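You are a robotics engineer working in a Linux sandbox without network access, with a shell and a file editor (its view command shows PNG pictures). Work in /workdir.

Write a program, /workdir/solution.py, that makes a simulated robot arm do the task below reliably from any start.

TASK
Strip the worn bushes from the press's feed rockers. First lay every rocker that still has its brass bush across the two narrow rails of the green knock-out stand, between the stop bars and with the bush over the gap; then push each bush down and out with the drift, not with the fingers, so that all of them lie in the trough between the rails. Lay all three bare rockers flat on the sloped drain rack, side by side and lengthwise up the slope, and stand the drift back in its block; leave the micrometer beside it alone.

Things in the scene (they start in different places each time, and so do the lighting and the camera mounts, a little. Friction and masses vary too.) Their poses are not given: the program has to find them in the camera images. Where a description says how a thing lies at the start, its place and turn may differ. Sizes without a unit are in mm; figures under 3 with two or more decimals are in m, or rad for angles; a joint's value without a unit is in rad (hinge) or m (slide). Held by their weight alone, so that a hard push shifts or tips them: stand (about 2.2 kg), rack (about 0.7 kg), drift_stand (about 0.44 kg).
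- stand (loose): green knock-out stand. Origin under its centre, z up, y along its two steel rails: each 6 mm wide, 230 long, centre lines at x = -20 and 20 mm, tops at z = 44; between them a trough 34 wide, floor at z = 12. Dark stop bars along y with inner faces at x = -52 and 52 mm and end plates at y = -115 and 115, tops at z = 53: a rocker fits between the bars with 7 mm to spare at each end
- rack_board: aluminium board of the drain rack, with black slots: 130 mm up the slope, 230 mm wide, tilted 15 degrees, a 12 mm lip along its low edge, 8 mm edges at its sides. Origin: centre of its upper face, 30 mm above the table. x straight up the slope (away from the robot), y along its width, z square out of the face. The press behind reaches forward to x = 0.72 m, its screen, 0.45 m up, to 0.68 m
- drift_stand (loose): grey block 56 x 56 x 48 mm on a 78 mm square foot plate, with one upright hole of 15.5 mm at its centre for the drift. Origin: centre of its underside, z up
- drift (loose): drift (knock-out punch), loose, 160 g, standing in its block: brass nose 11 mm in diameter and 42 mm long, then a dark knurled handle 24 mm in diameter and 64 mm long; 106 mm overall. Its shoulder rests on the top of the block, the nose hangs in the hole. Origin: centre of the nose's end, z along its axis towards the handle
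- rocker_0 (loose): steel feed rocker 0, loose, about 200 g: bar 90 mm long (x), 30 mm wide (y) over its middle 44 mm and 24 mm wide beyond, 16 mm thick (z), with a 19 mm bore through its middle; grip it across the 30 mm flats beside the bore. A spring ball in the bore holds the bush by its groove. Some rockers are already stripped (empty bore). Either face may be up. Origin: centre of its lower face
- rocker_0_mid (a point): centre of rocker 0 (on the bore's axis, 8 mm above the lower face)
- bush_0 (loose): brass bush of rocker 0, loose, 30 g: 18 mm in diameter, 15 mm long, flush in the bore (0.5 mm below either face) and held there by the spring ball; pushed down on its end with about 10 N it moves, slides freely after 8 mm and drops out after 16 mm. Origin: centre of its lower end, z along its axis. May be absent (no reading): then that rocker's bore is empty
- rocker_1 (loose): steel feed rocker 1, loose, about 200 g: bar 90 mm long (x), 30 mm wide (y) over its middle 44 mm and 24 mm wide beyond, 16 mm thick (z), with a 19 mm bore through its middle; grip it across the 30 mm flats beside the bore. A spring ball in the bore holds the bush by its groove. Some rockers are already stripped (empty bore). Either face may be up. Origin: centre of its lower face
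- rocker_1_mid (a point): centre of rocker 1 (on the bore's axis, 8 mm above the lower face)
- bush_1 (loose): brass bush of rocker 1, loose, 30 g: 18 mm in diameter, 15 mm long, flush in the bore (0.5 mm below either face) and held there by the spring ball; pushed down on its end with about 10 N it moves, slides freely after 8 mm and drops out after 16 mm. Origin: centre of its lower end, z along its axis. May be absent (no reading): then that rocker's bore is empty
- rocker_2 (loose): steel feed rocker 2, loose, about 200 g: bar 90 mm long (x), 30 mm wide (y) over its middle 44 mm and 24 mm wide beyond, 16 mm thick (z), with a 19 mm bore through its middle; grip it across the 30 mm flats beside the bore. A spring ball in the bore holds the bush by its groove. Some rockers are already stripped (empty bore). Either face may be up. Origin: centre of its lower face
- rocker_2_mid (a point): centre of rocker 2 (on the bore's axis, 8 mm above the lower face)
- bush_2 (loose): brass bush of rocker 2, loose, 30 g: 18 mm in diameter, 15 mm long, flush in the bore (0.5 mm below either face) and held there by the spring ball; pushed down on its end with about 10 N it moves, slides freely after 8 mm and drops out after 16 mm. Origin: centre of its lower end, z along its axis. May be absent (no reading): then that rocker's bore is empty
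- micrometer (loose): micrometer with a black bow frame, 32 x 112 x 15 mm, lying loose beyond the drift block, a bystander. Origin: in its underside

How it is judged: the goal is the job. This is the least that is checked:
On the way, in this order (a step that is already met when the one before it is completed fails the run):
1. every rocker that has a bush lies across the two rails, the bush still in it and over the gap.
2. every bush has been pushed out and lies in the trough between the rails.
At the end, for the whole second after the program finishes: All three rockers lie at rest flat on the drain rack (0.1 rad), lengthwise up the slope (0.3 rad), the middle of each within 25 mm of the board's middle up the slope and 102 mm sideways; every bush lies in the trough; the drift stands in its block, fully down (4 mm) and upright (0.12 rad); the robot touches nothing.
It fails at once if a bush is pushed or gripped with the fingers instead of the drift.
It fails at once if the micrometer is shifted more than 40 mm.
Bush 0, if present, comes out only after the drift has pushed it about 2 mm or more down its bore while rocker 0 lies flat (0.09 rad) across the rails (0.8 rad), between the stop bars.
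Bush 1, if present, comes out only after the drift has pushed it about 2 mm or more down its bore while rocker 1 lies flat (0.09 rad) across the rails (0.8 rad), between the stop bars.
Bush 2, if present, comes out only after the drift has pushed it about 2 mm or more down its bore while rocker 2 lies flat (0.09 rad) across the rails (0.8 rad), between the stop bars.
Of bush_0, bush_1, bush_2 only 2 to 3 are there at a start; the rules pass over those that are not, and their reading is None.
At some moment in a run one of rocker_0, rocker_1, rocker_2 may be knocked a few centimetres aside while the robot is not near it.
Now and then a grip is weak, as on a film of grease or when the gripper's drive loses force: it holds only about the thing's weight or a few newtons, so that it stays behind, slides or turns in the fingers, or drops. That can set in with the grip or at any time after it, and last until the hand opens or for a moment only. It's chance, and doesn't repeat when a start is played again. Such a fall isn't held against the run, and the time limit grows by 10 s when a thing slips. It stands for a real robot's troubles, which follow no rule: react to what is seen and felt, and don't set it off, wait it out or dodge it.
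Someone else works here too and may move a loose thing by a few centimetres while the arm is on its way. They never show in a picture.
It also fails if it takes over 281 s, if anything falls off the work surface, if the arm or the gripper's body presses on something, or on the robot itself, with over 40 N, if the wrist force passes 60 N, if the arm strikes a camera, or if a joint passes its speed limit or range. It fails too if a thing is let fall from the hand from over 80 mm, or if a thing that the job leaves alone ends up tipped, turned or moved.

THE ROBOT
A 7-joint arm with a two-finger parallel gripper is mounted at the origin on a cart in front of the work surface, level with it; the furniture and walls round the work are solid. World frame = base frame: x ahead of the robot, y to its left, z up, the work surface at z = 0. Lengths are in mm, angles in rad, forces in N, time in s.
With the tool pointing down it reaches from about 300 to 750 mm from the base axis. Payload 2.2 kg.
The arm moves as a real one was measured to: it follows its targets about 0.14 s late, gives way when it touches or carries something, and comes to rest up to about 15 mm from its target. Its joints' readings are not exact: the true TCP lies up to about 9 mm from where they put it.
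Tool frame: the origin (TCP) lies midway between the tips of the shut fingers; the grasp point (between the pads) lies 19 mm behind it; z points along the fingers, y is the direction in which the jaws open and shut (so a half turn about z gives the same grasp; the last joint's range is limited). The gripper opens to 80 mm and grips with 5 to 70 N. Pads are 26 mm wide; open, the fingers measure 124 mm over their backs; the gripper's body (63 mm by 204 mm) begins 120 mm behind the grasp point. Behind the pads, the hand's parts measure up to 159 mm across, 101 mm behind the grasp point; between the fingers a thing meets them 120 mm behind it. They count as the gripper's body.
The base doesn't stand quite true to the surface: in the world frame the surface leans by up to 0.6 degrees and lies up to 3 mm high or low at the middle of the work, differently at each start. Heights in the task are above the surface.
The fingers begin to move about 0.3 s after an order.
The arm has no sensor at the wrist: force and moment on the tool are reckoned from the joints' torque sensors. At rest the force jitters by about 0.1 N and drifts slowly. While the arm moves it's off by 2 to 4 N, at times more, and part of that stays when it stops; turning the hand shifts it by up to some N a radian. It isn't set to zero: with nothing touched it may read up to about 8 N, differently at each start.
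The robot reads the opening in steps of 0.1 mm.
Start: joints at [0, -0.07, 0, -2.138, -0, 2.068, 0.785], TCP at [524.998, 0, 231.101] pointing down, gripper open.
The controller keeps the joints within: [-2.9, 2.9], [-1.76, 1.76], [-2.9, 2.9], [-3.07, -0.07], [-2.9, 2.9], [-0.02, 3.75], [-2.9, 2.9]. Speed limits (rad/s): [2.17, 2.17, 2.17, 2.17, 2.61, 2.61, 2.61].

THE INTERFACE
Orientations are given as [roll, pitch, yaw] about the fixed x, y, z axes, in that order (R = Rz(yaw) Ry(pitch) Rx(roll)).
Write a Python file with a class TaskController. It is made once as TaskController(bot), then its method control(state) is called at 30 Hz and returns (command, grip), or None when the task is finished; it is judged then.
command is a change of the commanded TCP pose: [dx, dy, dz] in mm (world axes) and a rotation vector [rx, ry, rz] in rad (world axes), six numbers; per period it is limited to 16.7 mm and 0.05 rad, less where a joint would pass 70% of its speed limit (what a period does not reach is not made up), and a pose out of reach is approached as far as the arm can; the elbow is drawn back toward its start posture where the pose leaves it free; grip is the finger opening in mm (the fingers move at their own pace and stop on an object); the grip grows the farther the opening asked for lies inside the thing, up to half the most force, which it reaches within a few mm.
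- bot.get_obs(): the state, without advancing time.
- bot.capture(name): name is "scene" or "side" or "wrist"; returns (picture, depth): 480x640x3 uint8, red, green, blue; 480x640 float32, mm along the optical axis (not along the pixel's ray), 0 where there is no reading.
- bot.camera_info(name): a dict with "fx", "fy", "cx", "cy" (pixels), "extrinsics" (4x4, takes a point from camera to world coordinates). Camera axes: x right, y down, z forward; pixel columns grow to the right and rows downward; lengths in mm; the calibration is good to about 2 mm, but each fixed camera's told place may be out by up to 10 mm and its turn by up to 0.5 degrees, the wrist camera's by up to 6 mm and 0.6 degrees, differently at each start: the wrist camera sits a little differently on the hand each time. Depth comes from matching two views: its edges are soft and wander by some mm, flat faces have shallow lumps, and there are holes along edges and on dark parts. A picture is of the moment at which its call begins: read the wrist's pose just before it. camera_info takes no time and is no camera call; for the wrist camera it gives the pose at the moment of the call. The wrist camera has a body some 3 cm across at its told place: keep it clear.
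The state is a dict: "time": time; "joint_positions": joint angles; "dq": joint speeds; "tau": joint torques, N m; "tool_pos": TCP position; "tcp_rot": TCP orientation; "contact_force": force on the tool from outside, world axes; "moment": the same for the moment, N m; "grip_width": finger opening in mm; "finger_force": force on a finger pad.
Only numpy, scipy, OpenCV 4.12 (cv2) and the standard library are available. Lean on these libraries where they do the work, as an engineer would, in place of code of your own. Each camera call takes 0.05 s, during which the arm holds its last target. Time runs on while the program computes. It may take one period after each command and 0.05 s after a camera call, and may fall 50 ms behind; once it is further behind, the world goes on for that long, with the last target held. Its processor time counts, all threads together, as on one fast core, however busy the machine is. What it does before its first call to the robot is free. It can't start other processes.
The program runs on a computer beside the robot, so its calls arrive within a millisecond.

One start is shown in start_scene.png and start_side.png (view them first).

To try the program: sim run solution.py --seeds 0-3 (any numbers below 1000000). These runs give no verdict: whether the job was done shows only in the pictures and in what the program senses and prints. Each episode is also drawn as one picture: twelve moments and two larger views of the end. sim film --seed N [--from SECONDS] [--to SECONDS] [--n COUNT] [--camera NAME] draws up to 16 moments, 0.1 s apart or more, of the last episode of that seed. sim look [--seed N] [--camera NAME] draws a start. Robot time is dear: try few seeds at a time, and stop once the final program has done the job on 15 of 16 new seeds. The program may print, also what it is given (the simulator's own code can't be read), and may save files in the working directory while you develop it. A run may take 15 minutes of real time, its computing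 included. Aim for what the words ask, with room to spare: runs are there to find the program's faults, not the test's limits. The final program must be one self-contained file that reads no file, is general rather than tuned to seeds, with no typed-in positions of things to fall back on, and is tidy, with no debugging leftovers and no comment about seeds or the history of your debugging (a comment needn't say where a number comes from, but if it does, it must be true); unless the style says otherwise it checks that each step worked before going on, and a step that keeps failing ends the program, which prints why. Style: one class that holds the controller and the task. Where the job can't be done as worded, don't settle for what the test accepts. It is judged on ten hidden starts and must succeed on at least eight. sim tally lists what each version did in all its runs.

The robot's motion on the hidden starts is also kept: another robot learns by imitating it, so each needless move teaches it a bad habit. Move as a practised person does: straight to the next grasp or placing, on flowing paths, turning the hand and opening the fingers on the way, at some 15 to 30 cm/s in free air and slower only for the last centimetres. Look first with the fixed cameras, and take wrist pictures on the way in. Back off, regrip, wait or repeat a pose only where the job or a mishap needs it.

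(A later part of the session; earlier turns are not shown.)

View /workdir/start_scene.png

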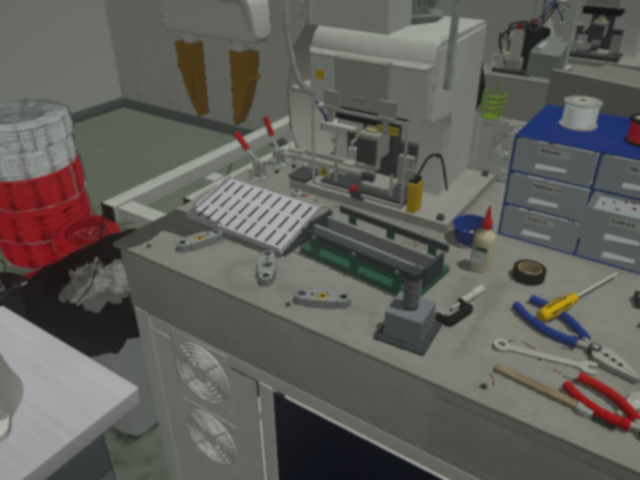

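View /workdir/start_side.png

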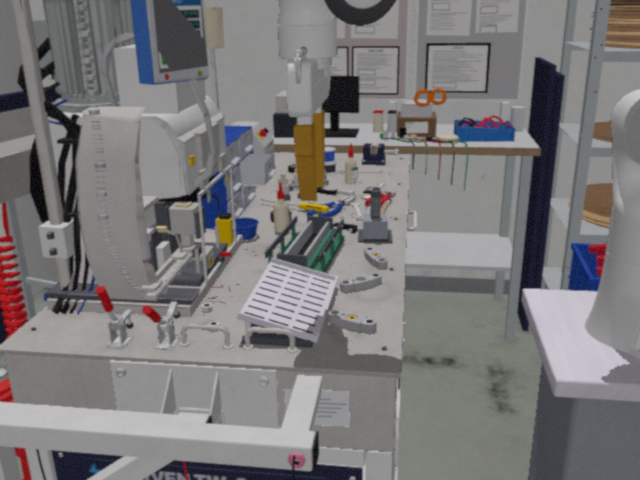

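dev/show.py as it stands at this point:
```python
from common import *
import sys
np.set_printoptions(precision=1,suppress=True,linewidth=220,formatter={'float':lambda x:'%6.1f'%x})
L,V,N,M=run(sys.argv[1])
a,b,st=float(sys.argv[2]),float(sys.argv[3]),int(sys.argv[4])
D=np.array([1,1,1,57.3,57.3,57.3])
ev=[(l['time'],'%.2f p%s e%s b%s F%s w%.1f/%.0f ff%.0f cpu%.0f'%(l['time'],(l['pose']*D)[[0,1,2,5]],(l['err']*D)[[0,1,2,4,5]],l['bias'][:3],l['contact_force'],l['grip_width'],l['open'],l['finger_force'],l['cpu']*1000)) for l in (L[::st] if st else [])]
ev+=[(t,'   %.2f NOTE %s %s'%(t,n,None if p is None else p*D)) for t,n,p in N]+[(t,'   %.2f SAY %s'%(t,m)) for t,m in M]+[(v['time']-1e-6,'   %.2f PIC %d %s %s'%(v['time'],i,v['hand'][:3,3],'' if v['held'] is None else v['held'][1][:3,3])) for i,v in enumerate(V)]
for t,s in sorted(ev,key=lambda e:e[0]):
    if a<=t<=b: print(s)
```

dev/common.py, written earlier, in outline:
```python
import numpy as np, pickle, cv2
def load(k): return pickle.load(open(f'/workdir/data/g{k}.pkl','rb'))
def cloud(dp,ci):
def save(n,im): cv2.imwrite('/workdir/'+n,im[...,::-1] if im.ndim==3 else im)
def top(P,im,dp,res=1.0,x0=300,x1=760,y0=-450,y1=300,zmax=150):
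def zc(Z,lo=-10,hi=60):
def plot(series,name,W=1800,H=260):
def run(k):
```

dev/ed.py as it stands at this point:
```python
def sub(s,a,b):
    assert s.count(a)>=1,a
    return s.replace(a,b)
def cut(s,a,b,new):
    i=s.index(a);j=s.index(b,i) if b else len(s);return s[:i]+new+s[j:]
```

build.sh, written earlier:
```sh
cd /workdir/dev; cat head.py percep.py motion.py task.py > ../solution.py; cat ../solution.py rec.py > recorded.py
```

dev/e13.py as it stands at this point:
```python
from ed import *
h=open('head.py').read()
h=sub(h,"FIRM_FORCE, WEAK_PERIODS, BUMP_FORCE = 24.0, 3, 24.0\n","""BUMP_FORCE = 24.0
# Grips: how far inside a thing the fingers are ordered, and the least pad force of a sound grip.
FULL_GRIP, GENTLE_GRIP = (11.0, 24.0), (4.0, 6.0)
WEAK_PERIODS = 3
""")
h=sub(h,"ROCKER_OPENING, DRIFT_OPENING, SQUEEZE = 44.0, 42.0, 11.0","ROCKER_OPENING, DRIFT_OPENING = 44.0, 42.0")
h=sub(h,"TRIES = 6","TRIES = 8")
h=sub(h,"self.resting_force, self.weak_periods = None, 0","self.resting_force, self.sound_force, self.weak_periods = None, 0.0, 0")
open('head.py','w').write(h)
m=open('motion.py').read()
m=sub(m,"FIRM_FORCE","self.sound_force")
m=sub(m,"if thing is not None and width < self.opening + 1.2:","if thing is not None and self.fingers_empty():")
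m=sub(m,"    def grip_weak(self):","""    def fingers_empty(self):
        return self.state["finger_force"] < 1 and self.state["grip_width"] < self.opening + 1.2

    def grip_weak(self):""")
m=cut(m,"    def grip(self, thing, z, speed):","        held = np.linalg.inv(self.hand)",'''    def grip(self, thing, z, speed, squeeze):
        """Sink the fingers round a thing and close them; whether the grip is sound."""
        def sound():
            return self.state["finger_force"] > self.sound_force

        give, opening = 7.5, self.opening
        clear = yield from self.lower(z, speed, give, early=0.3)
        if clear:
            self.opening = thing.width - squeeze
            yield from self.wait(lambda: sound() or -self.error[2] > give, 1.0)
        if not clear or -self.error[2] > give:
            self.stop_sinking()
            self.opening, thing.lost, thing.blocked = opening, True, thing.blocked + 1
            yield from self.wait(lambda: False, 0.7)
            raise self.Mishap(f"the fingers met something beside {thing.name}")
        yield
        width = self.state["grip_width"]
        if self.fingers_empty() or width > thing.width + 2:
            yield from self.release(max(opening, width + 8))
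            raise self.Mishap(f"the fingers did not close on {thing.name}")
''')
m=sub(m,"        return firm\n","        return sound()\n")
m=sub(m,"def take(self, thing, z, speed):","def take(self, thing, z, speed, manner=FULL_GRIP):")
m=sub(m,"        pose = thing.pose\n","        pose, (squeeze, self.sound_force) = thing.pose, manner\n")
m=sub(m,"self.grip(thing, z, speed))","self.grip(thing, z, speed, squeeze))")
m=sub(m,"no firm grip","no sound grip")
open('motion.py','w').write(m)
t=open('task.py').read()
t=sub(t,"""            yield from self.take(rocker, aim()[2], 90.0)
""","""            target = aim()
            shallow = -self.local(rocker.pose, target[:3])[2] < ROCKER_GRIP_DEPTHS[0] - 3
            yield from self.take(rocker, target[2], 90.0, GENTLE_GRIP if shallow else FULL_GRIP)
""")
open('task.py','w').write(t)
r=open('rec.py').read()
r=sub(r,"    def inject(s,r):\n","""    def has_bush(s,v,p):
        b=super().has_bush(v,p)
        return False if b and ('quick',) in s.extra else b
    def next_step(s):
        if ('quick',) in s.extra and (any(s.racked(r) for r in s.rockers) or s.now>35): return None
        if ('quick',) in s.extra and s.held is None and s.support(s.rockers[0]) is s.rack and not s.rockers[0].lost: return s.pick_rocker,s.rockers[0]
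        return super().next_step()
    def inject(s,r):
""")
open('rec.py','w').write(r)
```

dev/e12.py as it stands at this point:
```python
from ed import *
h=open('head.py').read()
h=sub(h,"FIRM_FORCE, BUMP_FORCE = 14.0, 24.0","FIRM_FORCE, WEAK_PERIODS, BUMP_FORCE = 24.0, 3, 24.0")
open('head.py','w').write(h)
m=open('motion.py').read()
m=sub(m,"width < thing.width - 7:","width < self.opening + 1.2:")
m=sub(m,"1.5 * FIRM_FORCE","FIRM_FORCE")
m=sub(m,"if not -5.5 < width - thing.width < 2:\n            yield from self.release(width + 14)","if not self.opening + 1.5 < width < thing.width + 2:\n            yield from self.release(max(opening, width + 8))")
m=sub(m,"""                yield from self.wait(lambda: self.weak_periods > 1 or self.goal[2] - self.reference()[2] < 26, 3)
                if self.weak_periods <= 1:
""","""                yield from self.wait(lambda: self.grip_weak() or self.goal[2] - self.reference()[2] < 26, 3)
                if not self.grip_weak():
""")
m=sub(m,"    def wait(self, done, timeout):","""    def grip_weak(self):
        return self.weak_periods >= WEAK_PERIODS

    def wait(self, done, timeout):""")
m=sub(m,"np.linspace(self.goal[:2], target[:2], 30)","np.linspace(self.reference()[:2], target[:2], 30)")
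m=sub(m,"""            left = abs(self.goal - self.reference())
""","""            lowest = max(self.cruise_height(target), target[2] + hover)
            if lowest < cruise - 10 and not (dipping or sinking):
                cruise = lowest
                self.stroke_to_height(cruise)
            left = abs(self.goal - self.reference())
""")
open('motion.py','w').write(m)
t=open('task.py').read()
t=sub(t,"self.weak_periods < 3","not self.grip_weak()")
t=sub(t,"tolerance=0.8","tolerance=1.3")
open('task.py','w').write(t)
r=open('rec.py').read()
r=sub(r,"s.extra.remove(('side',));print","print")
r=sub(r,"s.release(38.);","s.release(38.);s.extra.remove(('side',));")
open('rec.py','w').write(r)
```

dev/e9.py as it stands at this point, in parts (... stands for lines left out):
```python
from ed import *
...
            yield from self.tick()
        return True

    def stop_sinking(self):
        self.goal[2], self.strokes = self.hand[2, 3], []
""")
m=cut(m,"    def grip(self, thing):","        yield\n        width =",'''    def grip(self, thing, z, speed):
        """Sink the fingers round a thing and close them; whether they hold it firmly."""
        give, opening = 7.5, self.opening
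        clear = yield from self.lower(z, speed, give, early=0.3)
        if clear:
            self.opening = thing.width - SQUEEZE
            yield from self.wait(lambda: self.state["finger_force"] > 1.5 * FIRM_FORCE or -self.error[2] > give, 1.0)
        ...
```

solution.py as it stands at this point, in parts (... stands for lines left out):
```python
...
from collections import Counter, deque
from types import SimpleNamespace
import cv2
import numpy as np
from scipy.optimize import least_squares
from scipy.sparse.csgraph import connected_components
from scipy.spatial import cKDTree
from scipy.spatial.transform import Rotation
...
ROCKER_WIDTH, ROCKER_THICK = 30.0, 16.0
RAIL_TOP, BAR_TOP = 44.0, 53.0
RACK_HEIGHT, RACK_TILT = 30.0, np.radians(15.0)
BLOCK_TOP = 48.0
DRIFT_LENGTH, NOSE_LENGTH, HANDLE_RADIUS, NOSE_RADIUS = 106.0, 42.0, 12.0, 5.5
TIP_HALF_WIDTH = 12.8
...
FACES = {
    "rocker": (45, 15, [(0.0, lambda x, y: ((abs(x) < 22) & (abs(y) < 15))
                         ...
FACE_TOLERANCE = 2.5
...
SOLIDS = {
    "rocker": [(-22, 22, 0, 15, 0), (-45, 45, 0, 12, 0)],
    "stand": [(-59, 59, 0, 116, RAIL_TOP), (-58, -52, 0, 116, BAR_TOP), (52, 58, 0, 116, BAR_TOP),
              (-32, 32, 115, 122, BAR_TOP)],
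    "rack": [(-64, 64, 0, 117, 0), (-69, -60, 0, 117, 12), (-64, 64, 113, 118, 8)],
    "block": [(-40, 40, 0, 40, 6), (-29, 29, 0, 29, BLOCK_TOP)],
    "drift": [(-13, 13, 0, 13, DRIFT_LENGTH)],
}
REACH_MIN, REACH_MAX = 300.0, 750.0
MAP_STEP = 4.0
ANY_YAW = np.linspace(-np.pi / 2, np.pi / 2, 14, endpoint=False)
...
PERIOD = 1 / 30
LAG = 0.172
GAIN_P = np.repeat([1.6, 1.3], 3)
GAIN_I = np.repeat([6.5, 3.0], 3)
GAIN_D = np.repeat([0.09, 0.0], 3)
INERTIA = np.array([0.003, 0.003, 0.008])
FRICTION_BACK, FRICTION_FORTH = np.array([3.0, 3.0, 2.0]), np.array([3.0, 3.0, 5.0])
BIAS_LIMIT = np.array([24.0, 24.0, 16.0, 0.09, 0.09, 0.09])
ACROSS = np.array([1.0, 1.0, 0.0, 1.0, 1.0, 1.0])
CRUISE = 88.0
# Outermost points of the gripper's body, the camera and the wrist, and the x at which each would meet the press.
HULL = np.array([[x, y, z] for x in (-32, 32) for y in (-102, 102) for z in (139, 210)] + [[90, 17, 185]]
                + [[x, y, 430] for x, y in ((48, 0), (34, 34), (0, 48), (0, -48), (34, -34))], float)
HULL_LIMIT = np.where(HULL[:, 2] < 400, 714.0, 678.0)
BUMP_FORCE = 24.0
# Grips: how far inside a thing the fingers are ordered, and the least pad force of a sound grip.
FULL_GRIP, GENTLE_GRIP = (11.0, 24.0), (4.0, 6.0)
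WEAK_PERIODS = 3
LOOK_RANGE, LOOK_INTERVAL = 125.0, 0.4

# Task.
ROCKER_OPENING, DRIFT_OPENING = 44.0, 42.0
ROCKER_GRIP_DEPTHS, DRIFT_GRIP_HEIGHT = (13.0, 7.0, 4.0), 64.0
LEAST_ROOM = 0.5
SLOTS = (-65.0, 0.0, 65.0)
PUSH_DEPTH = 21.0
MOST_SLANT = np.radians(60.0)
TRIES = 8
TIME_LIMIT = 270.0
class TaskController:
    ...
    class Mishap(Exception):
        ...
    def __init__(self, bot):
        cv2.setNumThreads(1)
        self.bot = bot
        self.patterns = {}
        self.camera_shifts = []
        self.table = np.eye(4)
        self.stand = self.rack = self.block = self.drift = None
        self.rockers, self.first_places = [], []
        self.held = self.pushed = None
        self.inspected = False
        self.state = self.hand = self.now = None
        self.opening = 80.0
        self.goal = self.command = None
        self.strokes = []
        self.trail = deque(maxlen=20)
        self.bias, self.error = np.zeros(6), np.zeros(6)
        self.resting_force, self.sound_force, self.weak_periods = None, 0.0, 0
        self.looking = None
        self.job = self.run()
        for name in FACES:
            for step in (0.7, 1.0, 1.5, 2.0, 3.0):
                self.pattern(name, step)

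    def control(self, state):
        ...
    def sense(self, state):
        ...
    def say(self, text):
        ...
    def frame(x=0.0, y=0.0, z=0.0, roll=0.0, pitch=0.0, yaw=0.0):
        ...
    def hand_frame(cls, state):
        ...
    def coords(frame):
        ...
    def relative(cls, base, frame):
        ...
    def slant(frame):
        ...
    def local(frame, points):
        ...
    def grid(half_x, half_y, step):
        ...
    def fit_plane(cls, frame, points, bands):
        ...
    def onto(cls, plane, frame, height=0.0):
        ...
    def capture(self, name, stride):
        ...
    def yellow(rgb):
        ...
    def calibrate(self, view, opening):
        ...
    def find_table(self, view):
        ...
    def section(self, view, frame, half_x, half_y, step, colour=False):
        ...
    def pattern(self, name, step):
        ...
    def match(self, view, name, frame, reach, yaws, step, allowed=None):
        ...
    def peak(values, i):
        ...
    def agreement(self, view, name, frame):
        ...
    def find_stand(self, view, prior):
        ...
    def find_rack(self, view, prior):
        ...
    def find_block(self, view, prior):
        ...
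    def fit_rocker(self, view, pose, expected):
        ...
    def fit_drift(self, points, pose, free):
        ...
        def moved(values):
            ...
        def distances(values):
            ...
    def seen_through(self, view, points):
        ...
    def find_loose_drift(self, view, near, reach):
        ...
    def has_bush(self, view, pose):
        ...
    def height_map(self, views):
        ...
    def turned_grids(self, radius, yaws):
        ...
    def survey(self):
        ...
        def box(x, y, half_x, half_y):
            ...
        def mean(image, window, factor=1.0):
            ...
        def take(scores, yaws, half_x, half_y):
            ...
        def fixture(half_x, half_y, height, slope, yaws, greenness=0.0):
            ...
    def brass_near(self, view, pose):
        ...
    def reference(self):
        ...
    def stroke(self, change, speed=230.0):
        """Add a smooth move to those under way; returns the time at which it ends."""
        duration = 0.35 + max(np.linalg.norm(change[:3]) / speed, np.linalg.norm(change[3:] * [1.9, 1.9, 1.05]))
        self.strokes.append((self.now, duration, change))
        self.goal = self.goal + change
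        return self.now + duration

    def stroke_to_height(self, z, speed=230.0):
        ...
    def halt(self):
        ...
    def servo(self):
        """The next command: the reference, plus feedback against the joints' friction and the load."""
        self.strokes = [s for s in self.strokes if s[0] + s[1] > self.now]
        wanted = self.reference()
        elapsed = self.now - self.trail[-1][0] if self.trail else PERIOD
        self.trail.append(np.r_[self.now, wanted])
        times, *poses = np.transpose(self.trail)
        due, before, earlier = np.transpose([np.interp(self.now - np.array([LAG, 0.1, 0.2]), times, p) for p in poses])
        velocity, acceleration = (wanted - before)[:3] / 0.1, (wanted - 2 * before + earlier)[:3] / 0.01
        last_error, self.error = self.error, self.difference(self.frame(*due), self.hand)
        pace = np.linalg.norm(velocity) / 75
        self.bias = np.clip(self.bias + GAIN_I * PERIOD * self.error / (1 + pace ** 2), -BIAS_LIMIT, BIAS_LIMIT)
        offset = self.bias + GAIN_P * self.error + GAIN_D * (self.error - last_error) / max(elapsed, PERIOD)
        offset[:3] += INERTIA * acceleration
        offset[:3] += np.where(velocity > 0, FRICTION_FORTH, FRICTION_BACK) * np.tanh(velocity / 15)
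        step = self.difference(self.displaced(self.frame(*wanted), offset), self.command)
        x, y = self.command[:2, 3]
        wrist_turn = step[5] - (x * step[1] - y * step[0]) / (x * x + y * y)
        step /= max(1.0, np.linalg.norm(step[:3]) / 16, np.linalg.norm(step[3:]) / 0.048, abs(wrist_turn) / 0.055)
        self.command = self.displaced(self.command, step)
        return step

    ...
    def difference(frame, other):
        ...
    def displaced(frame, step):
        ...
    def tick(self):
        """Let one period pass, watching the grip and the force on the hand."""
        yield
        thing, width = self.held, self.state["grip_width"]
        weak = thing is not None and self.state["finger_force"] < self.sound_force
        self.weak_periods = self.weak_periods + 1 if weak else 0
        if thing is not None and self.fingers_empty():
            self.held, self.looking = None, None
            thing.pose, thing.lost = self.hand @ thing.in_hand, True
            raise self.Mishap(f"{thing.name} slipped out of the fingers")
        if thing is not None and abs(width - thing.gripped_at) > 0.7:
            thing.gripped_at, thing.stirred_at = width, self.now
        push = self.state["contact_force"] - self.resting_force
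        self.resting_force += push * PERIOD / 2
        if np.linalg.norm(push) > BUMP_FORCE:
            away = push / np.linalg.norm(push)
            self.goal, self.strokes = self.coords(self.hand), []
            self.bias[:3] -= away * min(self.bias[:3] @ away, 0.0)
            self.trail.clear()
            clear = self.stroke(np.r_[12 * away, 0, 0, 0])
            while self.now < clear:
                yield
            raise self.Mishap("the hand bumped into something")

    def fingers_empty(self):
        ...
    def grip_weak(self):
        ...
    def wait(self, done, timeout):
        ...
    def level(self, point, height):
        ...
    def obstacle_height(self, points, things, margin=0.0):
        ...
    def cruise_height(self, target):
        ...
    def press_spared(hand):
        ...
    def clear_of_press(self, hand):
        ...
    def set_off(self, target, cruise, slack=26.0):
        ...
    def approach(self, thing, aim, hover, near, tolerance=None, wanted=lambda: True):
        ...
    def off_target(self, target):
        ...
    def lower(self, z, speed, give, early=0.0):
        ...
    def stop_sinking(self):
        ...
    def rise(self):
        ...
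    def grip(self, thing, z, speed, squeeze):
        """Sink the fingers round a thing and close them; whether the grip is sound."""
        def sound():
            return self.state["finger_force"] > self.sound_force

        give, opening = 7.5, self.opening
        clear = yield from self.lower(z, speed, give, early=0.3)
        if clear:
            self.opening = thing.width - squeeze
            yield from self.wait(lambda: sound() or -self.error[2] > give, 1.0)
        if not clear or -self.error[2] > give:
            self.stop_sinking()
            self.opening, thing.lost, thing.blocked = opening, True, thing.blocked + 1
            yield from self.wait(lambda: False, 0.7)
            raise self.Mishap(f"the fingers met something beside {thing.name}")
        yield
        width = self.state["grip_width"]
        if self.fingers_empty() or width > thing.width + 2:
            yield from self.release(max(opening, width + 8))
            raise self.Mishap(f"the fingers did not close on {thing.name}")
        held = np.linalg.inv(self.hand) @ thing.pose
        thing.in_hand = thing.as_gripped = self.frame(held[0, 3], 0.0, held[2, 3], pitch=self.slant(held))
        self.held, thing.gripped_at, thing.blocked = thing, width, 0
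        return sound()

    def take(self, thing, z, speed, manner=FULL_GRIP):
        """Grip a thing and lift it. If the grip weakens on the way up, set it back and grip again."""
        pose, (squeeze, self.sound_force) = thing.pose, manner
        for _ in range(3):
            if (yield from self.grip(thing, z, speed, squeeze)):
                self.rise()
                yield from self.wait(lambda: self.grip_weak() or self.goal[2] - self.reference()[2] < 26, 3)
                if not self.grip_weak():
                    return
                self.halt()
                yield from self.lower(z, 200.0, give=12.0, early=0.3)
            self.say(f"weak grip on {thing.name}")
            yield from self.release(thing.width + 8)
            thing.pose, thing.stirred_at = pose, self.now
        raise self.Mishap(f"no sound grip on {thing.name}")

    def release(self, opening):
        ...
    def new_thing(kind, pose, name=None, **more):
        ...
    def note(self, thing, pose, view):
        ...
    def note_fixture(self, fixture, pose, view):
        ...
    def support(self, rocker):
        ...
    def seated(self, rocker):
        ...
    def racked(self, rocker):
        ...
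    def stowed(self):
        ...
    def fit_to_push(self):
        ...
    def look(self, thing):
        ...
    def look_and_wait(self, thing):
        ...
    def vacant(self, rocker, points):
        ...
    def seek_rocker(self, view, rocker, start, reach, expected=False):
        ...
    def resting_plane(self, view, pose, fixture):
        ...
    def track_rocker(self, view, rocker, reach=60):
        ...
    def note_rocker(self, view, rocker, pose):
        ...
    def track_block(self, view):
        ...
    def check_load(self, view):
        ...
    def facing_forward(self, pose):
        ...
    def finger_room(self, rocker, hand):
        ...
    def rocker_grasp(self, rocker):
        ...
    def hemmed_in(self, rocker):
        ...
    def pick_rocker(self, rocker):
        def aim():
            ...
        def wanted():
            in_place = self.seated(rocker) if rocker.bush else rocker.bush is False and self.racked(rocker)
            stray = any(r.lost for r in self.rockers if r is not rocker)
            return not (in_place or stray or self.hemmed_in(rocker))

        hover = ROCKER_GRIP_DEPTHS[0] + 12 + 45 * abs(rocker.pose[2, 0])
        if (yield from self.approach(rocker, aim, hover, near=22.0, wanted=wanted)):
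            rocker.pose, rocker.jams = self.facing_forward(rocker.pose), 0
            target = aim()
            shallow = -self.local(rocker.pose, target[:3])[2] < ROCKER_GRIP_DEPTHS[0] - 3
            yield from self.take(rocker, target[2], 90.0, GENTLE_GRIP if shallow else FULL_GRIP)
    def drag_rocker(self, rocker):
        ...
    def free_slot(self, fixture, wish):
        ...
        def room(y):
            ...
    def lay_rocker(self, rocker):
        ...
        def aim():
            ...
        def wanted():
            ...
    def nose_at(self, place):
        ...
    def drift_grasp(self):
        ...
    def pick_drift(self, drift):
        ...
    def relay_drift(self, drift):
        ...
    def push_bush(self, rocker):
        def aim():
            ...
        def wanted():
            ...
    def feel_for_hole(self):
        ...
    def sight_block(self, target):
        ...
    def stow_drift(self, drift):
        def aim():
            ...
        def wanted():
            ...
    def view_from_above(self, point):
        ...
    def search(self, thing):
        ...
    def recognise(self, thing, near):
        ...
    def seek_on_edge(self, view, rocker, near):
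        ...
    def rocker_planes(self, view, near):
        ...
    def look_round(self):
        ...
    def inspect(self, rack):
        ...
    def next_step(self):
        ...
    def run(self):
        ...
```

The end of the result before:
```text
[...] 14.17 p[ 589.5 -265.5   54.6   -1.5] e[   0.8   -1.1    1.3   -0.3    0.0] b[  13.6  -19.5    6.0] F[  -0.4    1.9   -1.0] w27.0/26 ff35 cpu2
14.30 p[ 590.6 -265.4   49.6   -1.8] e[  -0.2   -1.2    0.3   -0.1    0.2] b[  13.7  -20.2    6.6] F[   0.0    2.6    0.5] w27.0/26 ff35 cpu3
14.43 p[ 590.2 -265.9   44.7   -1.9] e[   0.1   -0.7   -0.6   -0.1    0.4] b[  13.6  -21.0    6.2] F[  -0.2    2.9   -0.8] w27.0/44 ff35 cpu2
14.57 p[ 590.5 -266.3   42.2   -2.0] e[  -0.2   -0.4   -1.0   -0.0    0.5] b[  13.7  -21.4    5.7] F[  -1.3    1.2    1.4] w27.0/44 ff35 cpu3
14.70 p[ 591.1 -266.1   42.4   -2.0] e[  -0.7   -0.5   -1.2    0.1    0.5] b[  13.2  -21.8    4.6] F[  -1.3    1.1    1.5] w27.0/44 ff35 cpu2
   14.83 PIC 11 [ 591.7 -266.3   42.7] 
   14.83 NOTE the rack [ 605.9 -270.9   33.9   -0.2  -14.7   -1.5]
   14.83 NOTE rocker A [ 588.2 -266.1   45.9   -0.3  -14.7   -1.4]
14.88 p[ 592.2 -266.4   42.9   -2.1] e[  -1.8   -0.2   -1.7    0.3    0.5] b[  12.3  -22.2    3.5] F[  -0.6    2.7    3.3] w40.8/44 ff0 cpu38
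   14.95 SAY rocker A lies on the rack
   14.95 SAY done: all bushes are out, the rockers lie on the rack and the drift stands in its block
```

```bash
cd /workdir/dev; python3 show.py 13 0 7.5 6|cut -c1-170; python3 - <<'EOF'
from common import *
np.set_printoptions(precision=2,suppress=True,linewidth=200)
for k in (4,5,9,11,12,13):
    L=run(k)[0];dq=np.array([abs(l['dq']) for l in L])/np.array([2.17]*4+[2.61]*3);B=np.array([l['bias'] for l in L])
    print(k,dq.max(0),L[dq.max(1).argmax()]['time'],B.min(0),B.max(0))
EOF
```

```text
   0.00 NOTE the rack [ 606.9 -269.1   33.1   -0.1  -15.1   -2.1]
   0.00 NOTE the stand [ 599.9  -19.4    2.9   -0.1    0.1   -1.6]
   0.00 NOTE rocker A [ 440.2   39.9   19.1   -0.1    0.1    8.2]
   0.00 NOTE rocker B [ 482.4 -139.1   19.3   -0.1    0.1    2.7]
   0.00 NOTE rocker C [ 496.3 -243.7   19.2   -0.1   -0.1  -81.7]
   0.05 PIC 1 [ 525.2   -0.0  230.8] 
   0.10 PIC 2 [ 525.2   -0.0  230.8] 
0.30 p[ 525.2   -0.0  230.8   -0.0] e[  -0.0    0.0   -0.0    0.0    0.0] b[  -0.0    0.0   -0.0] F[   0.3    1.9    0.1] w80.5/80 ff0 cpu1026
   0.37 PIC 3 [ 525.2   -0.0  230.8] 
0.55 p[ 523.7    0.2  228.6    0.0] e[   0.8    0.1    1.1   -0.2    0.0] b[   0.1    0.0    0.2] F[   0.7    0.5    1.8] w80.5/44 ff0 cpu13
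0.75 p[ 516.9    5.4  210.6    0.6] e[  -2.0   -0.6    3.3   -0.3    0.4] b[   0.1   -0.0    0.7] F[  -0.5    1.7    1.4] w72.3/44 ff0 cpu13
   0.78 PIC 4 [ 514.7    6.9  205.6] 
   0.78 NOTE rocker A [ 439.8   40.3   19.3   -0.1    0.1    8.4]
1.00 p[ 492.7   17.6  167.8    3.2] e[  -4.4   -0.4    2.5   -0.3    0.4] b[  -0.3   -0.1    1.1] F[  -0.3    1.7    1.1] w47.8/44 ff0 cpu13
1.20 p[ 465.3   29.4  128.5    5.6] e[  -1.2   -0.6    2.3   -0.5    0.4] b[  -0.6   -0.2    1.6] F[  -1.3    1.3    2.2] w44.0/44 ff0 cpu14
   1.33 PIC 5 [ 452.1   35.2  108.0] 
   1.33 NOTE rocker A [ 440.2   42.0   20.1    0.0    0.1    9.8]
1.45 p[ 440.4   38.7   93.8    7.6] e[   2.7    0.0   -1.1   -0.2    0.4] b[  -0.3   -0.2    1.7] F[  -2.7    3.9   -0.5] w44.0/44 ff0 cpu12
1.65 p[ 439.8   39.9   76.5    8.3] e[  -0.1    0.5   -0.8    0.2    0.2] b[   0.3   -0.0   -0.1] F[  -0.9    0.2   -0.2] w44.0/44 ff0 cpu14
1.85 p[ 440.5   41.1   58.0    9.1] e[  -0.4    0.5   -0.5    0.0    0.4] b[   0.6    0.2    0.2] F[  -1.7    2.2    1.7] w44.0/44 ff0 cpu2
2.05 p[ 439.2   41.7   37.0    9.5] e[   0.9    0.2   -0.6   -0.1    0.3] b[   0.6    0.5   -0.6] F[  -1.7    4.4   -0.7] w44.0/44 ff0 cpu4
2.25 p[ 440.0   42.3   22.5    9.5] e[   0.2   -0.3    0.5   -0.0    0.3] b[   1.2    0.4   -0.5] F[  -2.2    2.1   -0.6] w44.0/44 ff0 cpu3
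2.45 p[ 439.8   42.4   12.2    9.6] e[   0.4   -0.4   -0.9   -0.1    0.1] b[   1.6   -0.1   -1.0] F[  -1.3    2.2    0.4] w44.0/19 ff0 cpu5
2.65 p[ 439.0   42.1    6.8    9.7] e[   1.2   -0.1    0.4   -0.2    0.1] b[   2.7   -0.4   -1.2] F[  -0.6    2.7    0.2] w44.0/19 ff0 cpu3
2.85 p[ 439.7   42.2    6.9    9.8] e[   0.5   -0.2    0.2   -0.0    0.0] b[   3.5   -0.6   -0.9] F[  -1.0    2.0    0.3] w28.4/19 ff15 cpu4
3.05 p[ 439.9   42.2    7.0    9.8] e[   0.3   -0.2    0.1   -0.0   -0.0] b[   4.0   -0.8    0.2] F[  -0.7    2.3   -1.4] w27.8/19 ff35 cpu3
3.25 p[ 441.2   41.9   13.8    9.8] e[  -1.0    0.1    3.5   -0.4    0.0] b[   3.9   -0.8    0.5] F[  -0.5    2.0   -4.8] w27.8/19 ff35 cpu2
3.45 p[ 443.4   41.6   46.6    9.8] e[  -3.3    0.4    3.4   -0.2   -0.0] b[   3.3   -0.8    1.3] F[  -0.9    1.4   -1.8] w27.8/19 ff35 cpu4
3.65 p[ 443.4   37.9   79.8   10.5] e[  -2.2    1.9    2.5    0.1   -0.2] b[   2.4   -0.3    2.2] F[  -2.9    1.7   -2.1] w27.8/19 ff35 cpu4
3.85 p[ 450.8   22.7   91.2   14.8] e[  -1.0   -0.5    0.7    0.4   -0.2] b[   1.9   -0.2    2.7] F[  -2.7    3.6   -4.6] w27.8/19 ff35 cpu4
4.05 p[ 464.4  -10.1   93.4   22.9] e[   1.9   -1.1   -1.5    0.1   -0.0] b[   2.1   -0.3    2.6] F[  -2.4    3.3   -0.4] w27.8/19 ff35 cpu4
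4.25 p[ 486.9  -55.6   91.5   33.8] e[   1.6   -0.8    0.4    0.1    0.1] b[   2.2   -0.4    2.6] F[  -4.6    3.4   -3.5] w27.8/19 ff35 cpu4
4.45 p[ 512.8 -107.4   93.0   46.5] e[   0.8   -0.1   -1.1    0.2   -0.0] b[   2.3   -0.4    2.5] F[  -3.4    2.3   -4.0] w27.8/19 ff35 cpu2
   4.62 PIC 6 [ 530.5 -148.1   91.5] [   0.4    0.0   13.2]
   4.62 NOTE the rack [ 607.8 -267.3   34.4   -0.4  -14.7   -1.5]
4.70 p[ 540.0 -166.8   91.9   60.6] e[   4.1   -3.0   -0.1   -0.4    1.2] b[   2.6   -0.6    2.5] F[  -5.4   -0.7   -3.0] w27.8/19 ff35 cpu12
4.90 p[ 557.6 -201.2   91.4   69.6] e[   6.7   -9.6    0.3   -0.8    2.3] b[   3.9   -2.0    2.5] F[  -7.4    1.8   -3.2] w27.8/19 ff35 cpu3
   4.97 PIC 7 [ 563.1 -213.0   91.4] [   0.8    0.0   13.5]
   4.97 NOTE the rack [ 605.8 -268.2   34.1   -0.5  -14.7   -1.6]
5.15 p[ 573.6 -237.7   88.3   77.4] e[   6.0   -4.4    1.9   -0.8    2.2] b[   7.3   -4.7    3.1] F[  -6.4   -0.9   -3.3] w27.8/19 ff35 cpu3
5.35 p[ 578.7 -243.2   74.7   79.7] e[   4.1   -5.4    1.5   -0.7    1.4] b[   9.3   -7.5    4.1] F[  -8.3    0.6   -1.0] w27.8/19 ff35 cpu3
5.55 p[ 579.7 -241.2   54.6   79.9] e[   3.1   -7.4    0.6   -0.7    1.3] b[  12.1  -12.1    4.3] F[  -6.0   -1.1   -3.5] w27.8/19 ff35 cpu3
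5.75 p[ 580.5 -246.9   46.5   80.1] e[   2.3   -1.7    0.8   -0.6    1.1] b[  15.8  -18.3    5.7] F[  -7.8    0.8   -2.7] w27.8/19 ff35 cpu2
5.95 p[ 582.5 -245.8   46.7   80.5] e[   0.3   -2.8    0.4   -0.3    0.7] b[  16.8  -20.5    6.0] F[  -5.8    0.8   -4.0] w27.8/19 ff35 cpu4
6.15 p[ 581.7 -248.2   41.6   80.5] e[   1.1   -0.5    0.0   -0.3    0.7] b[  17.6  -21.8    6.3] F[  -5.2    0.9   -2.0] w27.8/19 ff35 cpu2
6.35 p[ 582.2 -247.2   32.4   80.7] e[   0.6   -1.5   -0.0   -0.3    0.4] b[  18.4  -23.3    6.2] F[  -6.3    0.7   -3.0] w27.8/38 ff35 cpu2
6.55 p[ 583.3 -248.7   30.3   80.8] e[  -0.5    0.1   -2.1   -0.1    0.4] b[  18.3  -23.5    4.6] F[ -11.4   -0.0    3.6] w27.8/38 ff35 cpu2
6.75 p[ 583.7 -248.9   30.2   80.8] e[  -0.9    0.3   -2.0    0.0    0.3] b[  17.4  -23.3    1.9] F[  -7.1   -0.4   -1.4] w33.9/38 ff0 cpu4
6.95 p[ 584.4 -249.1   29.7   80.9] e[  -1.6    0.5   -1.1    0.1    0.3] b[  16.4  -23.1    0.7] F[  -7.0    0.9   -2.6] w38.0/38 ff0 cpu3
7.15 p[ 586.3 -248.3   42.6   81.1] e[  -3.6   -0.3    4.2    0.2    0.1] b[  15.6  -23.0    1.3] F[  -7.4   -0.8   -3.3] w38.0/38 ff0 cpu2
7.35 p[ 589.0 -250.1   78.1   81.5] e[  -6.2    1.4   -0.7    0.8   -0.3] b[  13.0  -22.6    1.6] F[  -6.9   -2.0    0.0] w38.0/38 ff0 cpu2
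4 [0.18 0.32 0.09 0.53 0.18 0.36 0.32] 15.7417 [ -1.75 -14.   -14.    -0.02  -0.02  -0.02] [14.    0.41  8.66  0.02  0.02  0.03]
5 [0.15 0.31 0.12 0.46 0.11 0.37 0.27] 15.0333 [-5.38 -8.51 -0.77 -0.02 -0.02 -0.02] [7.21 4.33 7.56 0.01 0.   0.01]
9 [0.19 0.31 0.12 0.44 0.19 0.26 0.41] 4.1583 [-4.03 -5.62 -2.19 -0.02 -0.02 -0.02] [9.69 4.07 9.71 0.01 0.   0.01]
11 [0.21 0.32 0.12 0.43 0.21 0.31 0.65] 43.9333 [ -5.58 -13.4  -10.99  -0.01  -0.03  -0.02] [8.97 4.52 8.61 0.01 0.   0.08]
12 [0.15 0.31 0.12 0.35 0.17 0.35 0.57] 18.0417 [-5.77 -7.12 -1.3  -0.02 -0.02 -0.02] [6.62 4.07 8.93 0.01 0.   0.02]
13 [0.23 0.25 0.11 0.34 0.25 0.25 0.69] 4.5833 [ -0.81 -23.63  -2.23  -0.03  -0.04   0.  ] [18.63  0.48  7.34  0.    0.    0.09]
```

```bash
cd /workdir/dev; cat > e14.py <<'EOF'
from ed import *
h=open('head.py').read()
h=sub(h,"""BUMP_FORCE = 24.0
# Grips: how far inside a thing the fingers are ordered, and the least pad force of a sound grip.
FULL_GRIP, GENTLE_GRIP = (11.0, 24.0), (4.0, 6.0)
WEAK_PERIODS = 3
""","""BUMP_FORCE = 24.0
FIRM_FORCE, WEAK_PERIODS = 24.0, 3
# How far inside a thing the fingers are ordered; a full squeeze would force them off a shallow grip.
FULL_SQUEEZE, SHALLOW_SQUEEZE = 11.0, 4.0
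""")
h=sub(h,"self.resting_force, self.sound_force, self.weak_periods = None, 0.0, 0","self.resting_force, self.weak_periods = None, 0")
h=sub(h,"BIAS_LIMIT = np.array([24.0, 24.0, 16.0, 0.09, 0.09, 0.09])","BIAS_LIMIT, BIAS_SETTLING = np.repeat([15.0, 0.08], 3), 6.0")
open('head.py','w').write(h)
m=open('motion.py').read()
m=sub(m,"self.sound_force\n\n        give","FIRM_FORCE\n\n        give")
m=sub(m,"pose, (squeeze, self.sound_force) = thing.pose, manner","pose = thing.pose")
m=sub(m,"self.sound_force","FIRM_FORCE")
m=sub(m,"manner=FULL_GRIP","squeeze=FULL_SQUEEZE")
m=sub(m,"sound()","firm()");m=sub(m,"whether the grip is sound","whether they hold it firmly");m=sub(m,"no sound grip","no firm grip")
m=sub(m,"""        duration = 0.35 + max(np.linalg.norm(change[:3]) / speed, np.linalg.norm(change[3:] * [1.9, 1.9, 1.05]))
        self.strokes.append((self.now, duration, change))
        self.goal = self.goal + change
""","""        start, self.goal = self.goal, self.goal + change
        wrist_turn = change[5] - np.arctan2(self.goal[1], self.goal[0]) + np.arctan2(start[1], start[0])
        turning = np.linalg.norm([1.9 * change[3], 1.9 * change[4], 1.05 * max(abs(change[5]), abs(wrist_turn))])
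        duration = 0.35 + max(np.linalg.norm(change[:3]) / speed, turning)
        self.strokes.append((self.now, duration, change))
""")
m=sub(m,"abs(wrist_turn) / 0.055)","abs(wrist_turn) / 0.052)")
m=sub(m,"""        self.command = self.displaced(self.command, step)
""","""        # A lasting bias means that the arm's own target is not where it was reckoned to be.
        settled = self.bias * PERIOD / BIAS_SETTLING
        self.bias, self.command = self.bias - settled, self.displaced(self.command, step - settled)
""")
open('motion.py','w').write(m)
t=open('task.py').read()
t=sub(t,"GENTLE_GRIP if shallow else FULL_GRIP","SHALLOW_SQUEEZE if shallow else FULL_SQUEEZE")
open('task.py','w').write(t)
EOF
python3 e14.py; sh build.sh; awk 'length>120{print FILENAME":"FNR": "$0}' head.py percep.py motion.py task.py; python3 -m pyflakes ../solution.py; for c in $(grep -oE '\b[A-Z][A-Z_]{2,}\b' ../solution.py | sort | uniq -c | awk '$1==1{print $2}'); do echo -n "$c "; done; wc -l ../solution.py; cat motion.py
```

```text
motion.py:181:                 raise self.Mishap(f"could not line up with {thing.name}" if sinking else f"{thing.name} is not where it was")
task.py:139:             self.note(self.drift, self.find_loose_drift(view, self.drift.pose[:3, 3], 300 if self.drift.lost else 140), view)
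task.py:326:         hand = self.frame(pitch=np.clip(np.sign(slant) * np.pi / 2 - slant, -0.6, 0.6), yaw=np.copysign(np.pi / 2, self.goal[5]))
task.py:422:         arrival = yield from self.set_off(target, self.level(target, 150.0 + (DRIFT_GRIP_HEIGHT if self.held is self.drift else 0)))
task.py:450:         for fixture, find in ((self.stand, self.find_stand), (self.rack, self.find_rack), (self.block, self.find_block)):
task.py:516:         self.rockers = [self.new_thing("rocker", pose, f"rocker {name}", width=ROCKER_WIDTH, bush=None, on_edge=False, jams=0)
ABC BORDER_REPLICATE CC_STAT_AREA CC_STAT_HEIGHT CC_STAT_TOP INTER_LINEAR INTER_NEAREST MORPH_ELLIPSE TM_CCORR WARP_INVERSE_MAP 1372 ../solution.py
    # ------------------------------------------------------------------ motion

    def reference(self):
        """Where the hand is wanted now: the goal, less what is left of the strokes under way."""
        pose = self.goal.copy()
        for start, duration, change in self.strokes:
            pose -= change * (1 + np.cos(np.pi * np.clip((self.now - start) / duration, 0, 1))) / 2
        return pose

    def stroke(self, change, speed=230.0):
        """Add a smooth move to those under way; returns the time at which it ends."""
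        start, self.goal = self.goal, self.goal + change
        wrist_turn = change[5] - np.arctan2(self.goal[1], self.goal[0]) + np.arctan2(start[1], start[0])
        turning = np.linalg.norm([1.9 * change[3], 1.9 * change[4], 1.05 * max(abs(change[5]), abs(wrist_turn))])
        duration = 0.35 + max(np.linalg.norm(change[:3]) / speed, turning)
        self.strokes.append((self.now, duration, change))
        return self.now + duration

    def stroke_to_height(self, z, speed=230.0):
        return self.stroke(np.array([0, 0, z - self.goal[2], 0, 0, 0]), speed)

    def halt(self):
        self.goal, self.strokes = self.reference(), []

    def servo(self):
        """The next command: the reference, plus feedback against the joints' friction and the load."""
        self.strokes = [s for s in self.strokes if s[0] + s[1] > self.now]
        wanted = self.reference()
        elapsed = self.now - self.trail[-1][0] if self.trail else PERIOD
        self.trail.append(np.r_[self.now, wanted])
        times, *poses = np.transpose(self.trail)
        due, before, earlier = np.transpose([np.interp(self.now - np.array([LAG, 0.1, 0.2]), times, p) for p in poses])
        velocity, acceleration = (wanted - before)[:3] / 0.1, (wanted - 2 * before + earlier)[:3] / 0.01
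        last_error, self.error = self.error, self.difference(self.frame(*due), self.hand)
        pace = np.linalg.norm(velocity) / 75
        self.bias = np.clip(self.bias + GAIN_I * PERIOD * self.error / (1 + pace ** 2), -BIAS_LIMIT, BIAS_LIMIT)
        offset = self.bias + GAIN_P * self.error + GAIN_D * (self.error - last_error) / max(elapsed, PERIOD)
        offset[:3] += INERTIA * acceleration
        offset[:3] += np.where(velocity > 0, FRICTION_FORTH, FRICTION_BACK) * np.tanh(velocity / 15)
        step = self.difference(self.displaced(self.frame(*wanted), offset), self.command)
        x, y = self.command[:2, 3]
        wrist_turn = step[5] - (x * step[1] - y * step[0]) / (x * x + y * y)
        step /= max(1.0, np.linalg.norm(step[:3]) / 16, np.linalg.norm(step[3:]) / 0.048, abs(wrist_turn) / 0.052)
        # A lasting bias means that the arm's own target is not where it was reckoned to be.
        settled = self.bias * PERIOD / BIAS_SETTLING
        self.bias, self.command = self.bias - settled, self.displaced(self.command, step - settled)
        return step

    @staticmethod
    def difference(frame, other):
        turn = Rotation.from_matrix(frame[:3, :3] @ other[:3, :3].T).as_rotvec()
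        return np.r_[frame[:3, 3] - other[:3, 3], turn]

    @staticmethod
    def displaced(frame, step):
        moved = frame.copy()
        moved[:3, :3] = Rotation.from_rotvec(step[3:]).as_matrix() @ frame[:3, :3]
        moved[:3, 3] += step[:3]
        return moved

    def tick(self):
        """Let one period pass, watching the grip and the force on the hand."""
        yield
        thing, width = self.held, self.state["grip_width"]
        weak = thing is not None and self.state["finger_force"] < FIRM_FORCE
        self.weak_periods = self.weak_periods + 1 if weak else 0
        if thing is not None and self.fingers_empty():
            self.held, self.looking = None, None
            thing.pose, thing.lost = self.hand @ thing.in_hand, True
            raise self.Mishap(f"{thing.name} slipped out of the fingers")
        if thing is not None and abs(width - thing.gripped_at) > 0.7:
            thing.gripped_at, thing.stirred_at = width, self.now
        push = self.state["contact_force"] - self.resting_force
        self.resting_force += push * PERIOD / 2
        if np.linalg.norm(push) > BUMP_FORCE:
            away = push / np.linalg.norm(push)
            self.goal, self.strokes = self.coords(self.hand), []
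            self.bias[:3] -= away * min(self.bias[:3] @ away, 0.0)
            self.trail.clear()
            clear = self.stroke(np.r_[12 * away, 0, 0, 0])
            while self.now < clear:
                yield
            raise self.Mishap("the hand bumped into something")

    def fingers_empty(self):
        return self.state["finger_force"] < 1 and self.state["grip_width"] < self.opening + 1.2

    def grip_weak(self):
        return self.weak_periods >= WEAK_PERIODS

    def wait(self, done, timeout):
        deadline = self.now + timeout
        while not done() and self.now < deadline:
            yield from self.tick()
        return done()

    def level(self, point, height):
        """World z of a height over the table at a point."""
        return point[2] - self.local(self.table, point[:3])[2] + height

    def obstacle_height(self, points, things, margin=0.0):
        """How high the given things reach over the table at the points."""
        top = np.zeros(points.shape[:-1])
        for thing in things:
            if not thing.lost and thing is not self.held:
                x, y, _ = np.moveaxis(self.local(self.onto(self.table, thing.pose), points), -1, 0)
                base = self.local(self.table, thing.pose[:3, 3])[2] + x * thing.pose[2, 0] + y * thing.pose[2, 1]
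                for x_from, x_to, y_from, y_to, height in SOLIDS[thing.kind]:
                    inside = ((x > x_from - margin) & (x < x_to + margin)
                              & (abs(y) >= y_from - margin) & (abs(y) < y_to + margin))
                    top = np.maximum(top, inside * (base + height))
        return top

    def cruise_height(self, target):
        """World z at which the hand and its load clear everything on the way to a target."""
        hanging = 0.0
        if self.held is self.drift:
            hanging = np.linalg.norm(self.drift.in_hand[:3, 3])
        elif self.held is not None:
            hanging = 45 * abs(self.held.in_hand[2, 0])
        clear = CRUISE
        if self.held is not self.drift:
            end = (self.drift.pose @ self.frame(z=DRIFT_LENGTH))[:3, 3]
            gaps = np.linalg.norm(np.linspace(self.reference()[:2], target[:2], 30) - end[:2], axis=1)
            if gaps.min() < min(75.0, max(gaps[0], 50) - 5, max(gaps[-1], 50) - 5):
                clear = max(clear, self.local(self.table, end)[2] + 26)
        return self.level(target, clear + hanging)

    @staticmethod
    def press_spared(hand):
        return (HULL @ hand[0, :3] + hand[0, 3] < HULL_LIMIT).all()

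    def clear_of_press(self, hand):
        """Coordinates of a hand pose, tipped back about the fingertips as far as the press requires."""
        for tip in np.arange(0.0, 0.9, 0.02):
            pose = self.displaced(hand, np.array([0, 0, 0, 0, -tip, 0]))
            if self.press_spared(pose) and pose[2, 2] > np.cos(0.7):
                return self.coords(pose)
        raise self.Mishap("the hand cannot get there")

    def set_off(self, target, cruise, slack=26.0):
        """Rise to the cruise height and, once nearly there, start across; returns the time of arrival."""
        if cruise > self.goal[2] + 2:
            self.stroke_to_height(cruise)
        yield from self.wait(lambda: self.reference()[2] > cruise - slack, 3)
        return self.stroke(np.r_[target[:2], cruise, target[3:]] - self.goal)

    def approach(self, thing, aim, hover, near, tolerance=None, wanted=lambda: True):
        """Rise, cross and sink to `hover` over the hand pose that aim() gives, in one flowing move.
        The wrist camera follows `thing` on the way in, until it has seen it from within `near`.
        Returns True with the hand still sinking and lined up to within `tolerance` (or what the open
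        fingers allow), or False as soon as what was seen makes the move no longer `wanted`."""
        began, target = self.now, aim()
        cruise = max(self.cruise_height(target), target[2] + hover)
        deadline = 2.0 + (yield from self.set_off(target, cruise, 16.0 if self.held is self.drift else 26.0))
        looked_at, looked_near, dipping, sinking = -np.inf, False, False, False
        while wanted():
            target = aim()
            change = (target - self.goal) * ACROSS
            if np.linalg.norm(change[:2]) > 0.2 or abs(change[3:]).max() > 0.006:
                self.stroke(change)
            lowest = max(self.cruise_height(target), target[2] + hover)
            if lowest < cruise - 10 and not (dipping or sinking):
                cruise = lowest
                self.stroke_to_height(cruise)
            left = abs(self.goal - self.reference())
            seen_near = thing.seen_at > began and np.linalg.norm(thing.seen_from[:2] - target[:2]) < near
            confirmed = seen_near or near == np.inf
            allowed = tolerance or np.clip((self.opening - thing.width) / 4, 0.8, 3.5)
            stirred = self.held is not None and self.held.stirred_at > self.held.checked_at
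            if not sinking and np.linalg.norm(left[:2]) < 16 and left[3:].max() < 0.12:
                if confirmed:
                    sinking, deadline = True, self.stroke_to_height(target[2] + hover, 180.0) + 3.0
                elif not dipping:
                    dipping = True
                    self.stroke_to_height(max(target[2] + hover, cruise - 16), 180.0)
            elif sinking and left[2] < 12 and not stirred and self.off_target(target) < allowed:
                return True
            if self.now > deadline or thing.lost:
                thing.lost = not sinking
                raise self.Mishap(f"could not line up with {thing.name}" if sinking else f"{thing.name} is not where it was")
            away = np.linalg.norm(target[:2] - self.hand[:2, 3])
            close = away < near - 3
            due = self.now > looked_at + LOOK_INTERVAL and (close or 2 * near < away < LOOK_RANGE)
            if self.looking is None:
                if stirred or not confirmed and (due or close and not looked_near):
                    self.looking, looked_at, looked_near = self.look(thing), self.now, close
                elif self.pushed is not None and np.linalg.norm(self.pushed.pose[:2, 3] - self.hand[:2, 3]) > 32:
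                    self.looking = self.look(self.pushed)
            yield from self.tick()
        return False

    def off_target(self, target):
        """How far sideways the fingertips, or what they hold, are from where the target pose puts them."""
        offset = np.eye(4) if self.held is None else self.held.in_hand
        miss = self.difference(self.frame(*target) @ offset, self.hand @ offset)
        return max(np.linalg.norm(miss[:2]), 30 * np.linalg.norm(miss[3:]))

    def lower(self, z, speed, give, early=0.0):
        """The last, slow part of a descent; returns `early` seconds before its end.
        Stops and returns False if the hand stays more than `give` above its path."""
        end = self.stroke_to_height(z, speed)
        while self.now < end + LAG - early:
            if -self.error[2] > give:
                self.stop_sinking()
                return False
            yield from self.tick()
        return True

    def stop_sinking(self):
        self.goal[2], self.strokes = self.hand[2, 3], []

    def rise(self):
        self.bias[2] = max(self.bias[2], 0.0)
        return self.stroke_to_height(max(self.cruise_height(self.goal), self.goal[2] + 20))

    def grip(self, thing, z, speed, squeeze):
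        """Sink the fingers round a thing and close them; whether they hold it firmly."""
        def firm():
            return self.state["finger_force"] > FIRM_FORCE

        give, opening = 7.5, self.opening
        clear = yield from self.lower(z, speed, give, early=0.3)
        if clear:
            self.opening = thing.width - squeeze
            yield from self.wait(lambda: firm() or -self.error[2] > give, 1.0)
        if not clear or -self.error[2] > give:
            self.stop_sinking()
            self.opening, thing.lost, thing.blocked = opening, True, thing.blocked + 1
            yield from self.wait(lambda: False, 0.7)
            raise self.Mishap(f"the fingers met something beside {thing.name}")
        yield
        width = self.state["grip_width"]
        if self.fingers_empty() or width > thing.width + 2:
            yield from self.release(max(opening, width + 8))
            raise self.Mishap(f"the fingers did not close on {thing.name}")
        held = np.linalg.inv(self.hand) @ thing.pose
        thing.in_hand = thing.as_gripped = self.frame(held[0, 3], 0.0, held[2, 3], pitch=self.slant(held))
        self.held, thing.gripped_at, thing.blocked = thing, width, 0
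        return firm()

    def take(self, thing, z, speed, squeeze=FULL_SQUEEZE):
        """Grip a thing and lift it. If the grip weakens on the way up, set it back and grip again."""
        pose = thing.pose
        for _ in range(3):
            if (yield from self.grip(thing, z, speed, squeeze)):
                self.rise()
                yield from self.wait(lambda: self.grip_weak() or self.goal[2] - self.reference()[2] < 26, 3)
                if not self.grip_weak():
                    return
                self.halt()
                yield from self.lower(z, 200.0, give=12.0, early=0.3)
            self.say(f"weak grip on {thing.name}")
            yield from self.release(thing.width + 8)
            thing.pose, thing.stirred_at = pose, self.now
        raise self.Mishap(f"no firm grip on {thing.name}")

    def release(self, opening):
        thing, self.held, self.opening = self.held, None, opening
        if thing is not None:
            thing.pose = self.hand @ thing.in_hand
        clear = min(self.state["grip_width"] + 5, opening - 1)
        yield from self.wait(lambda: self.state["grip_width"] > clear, 1.5)
```

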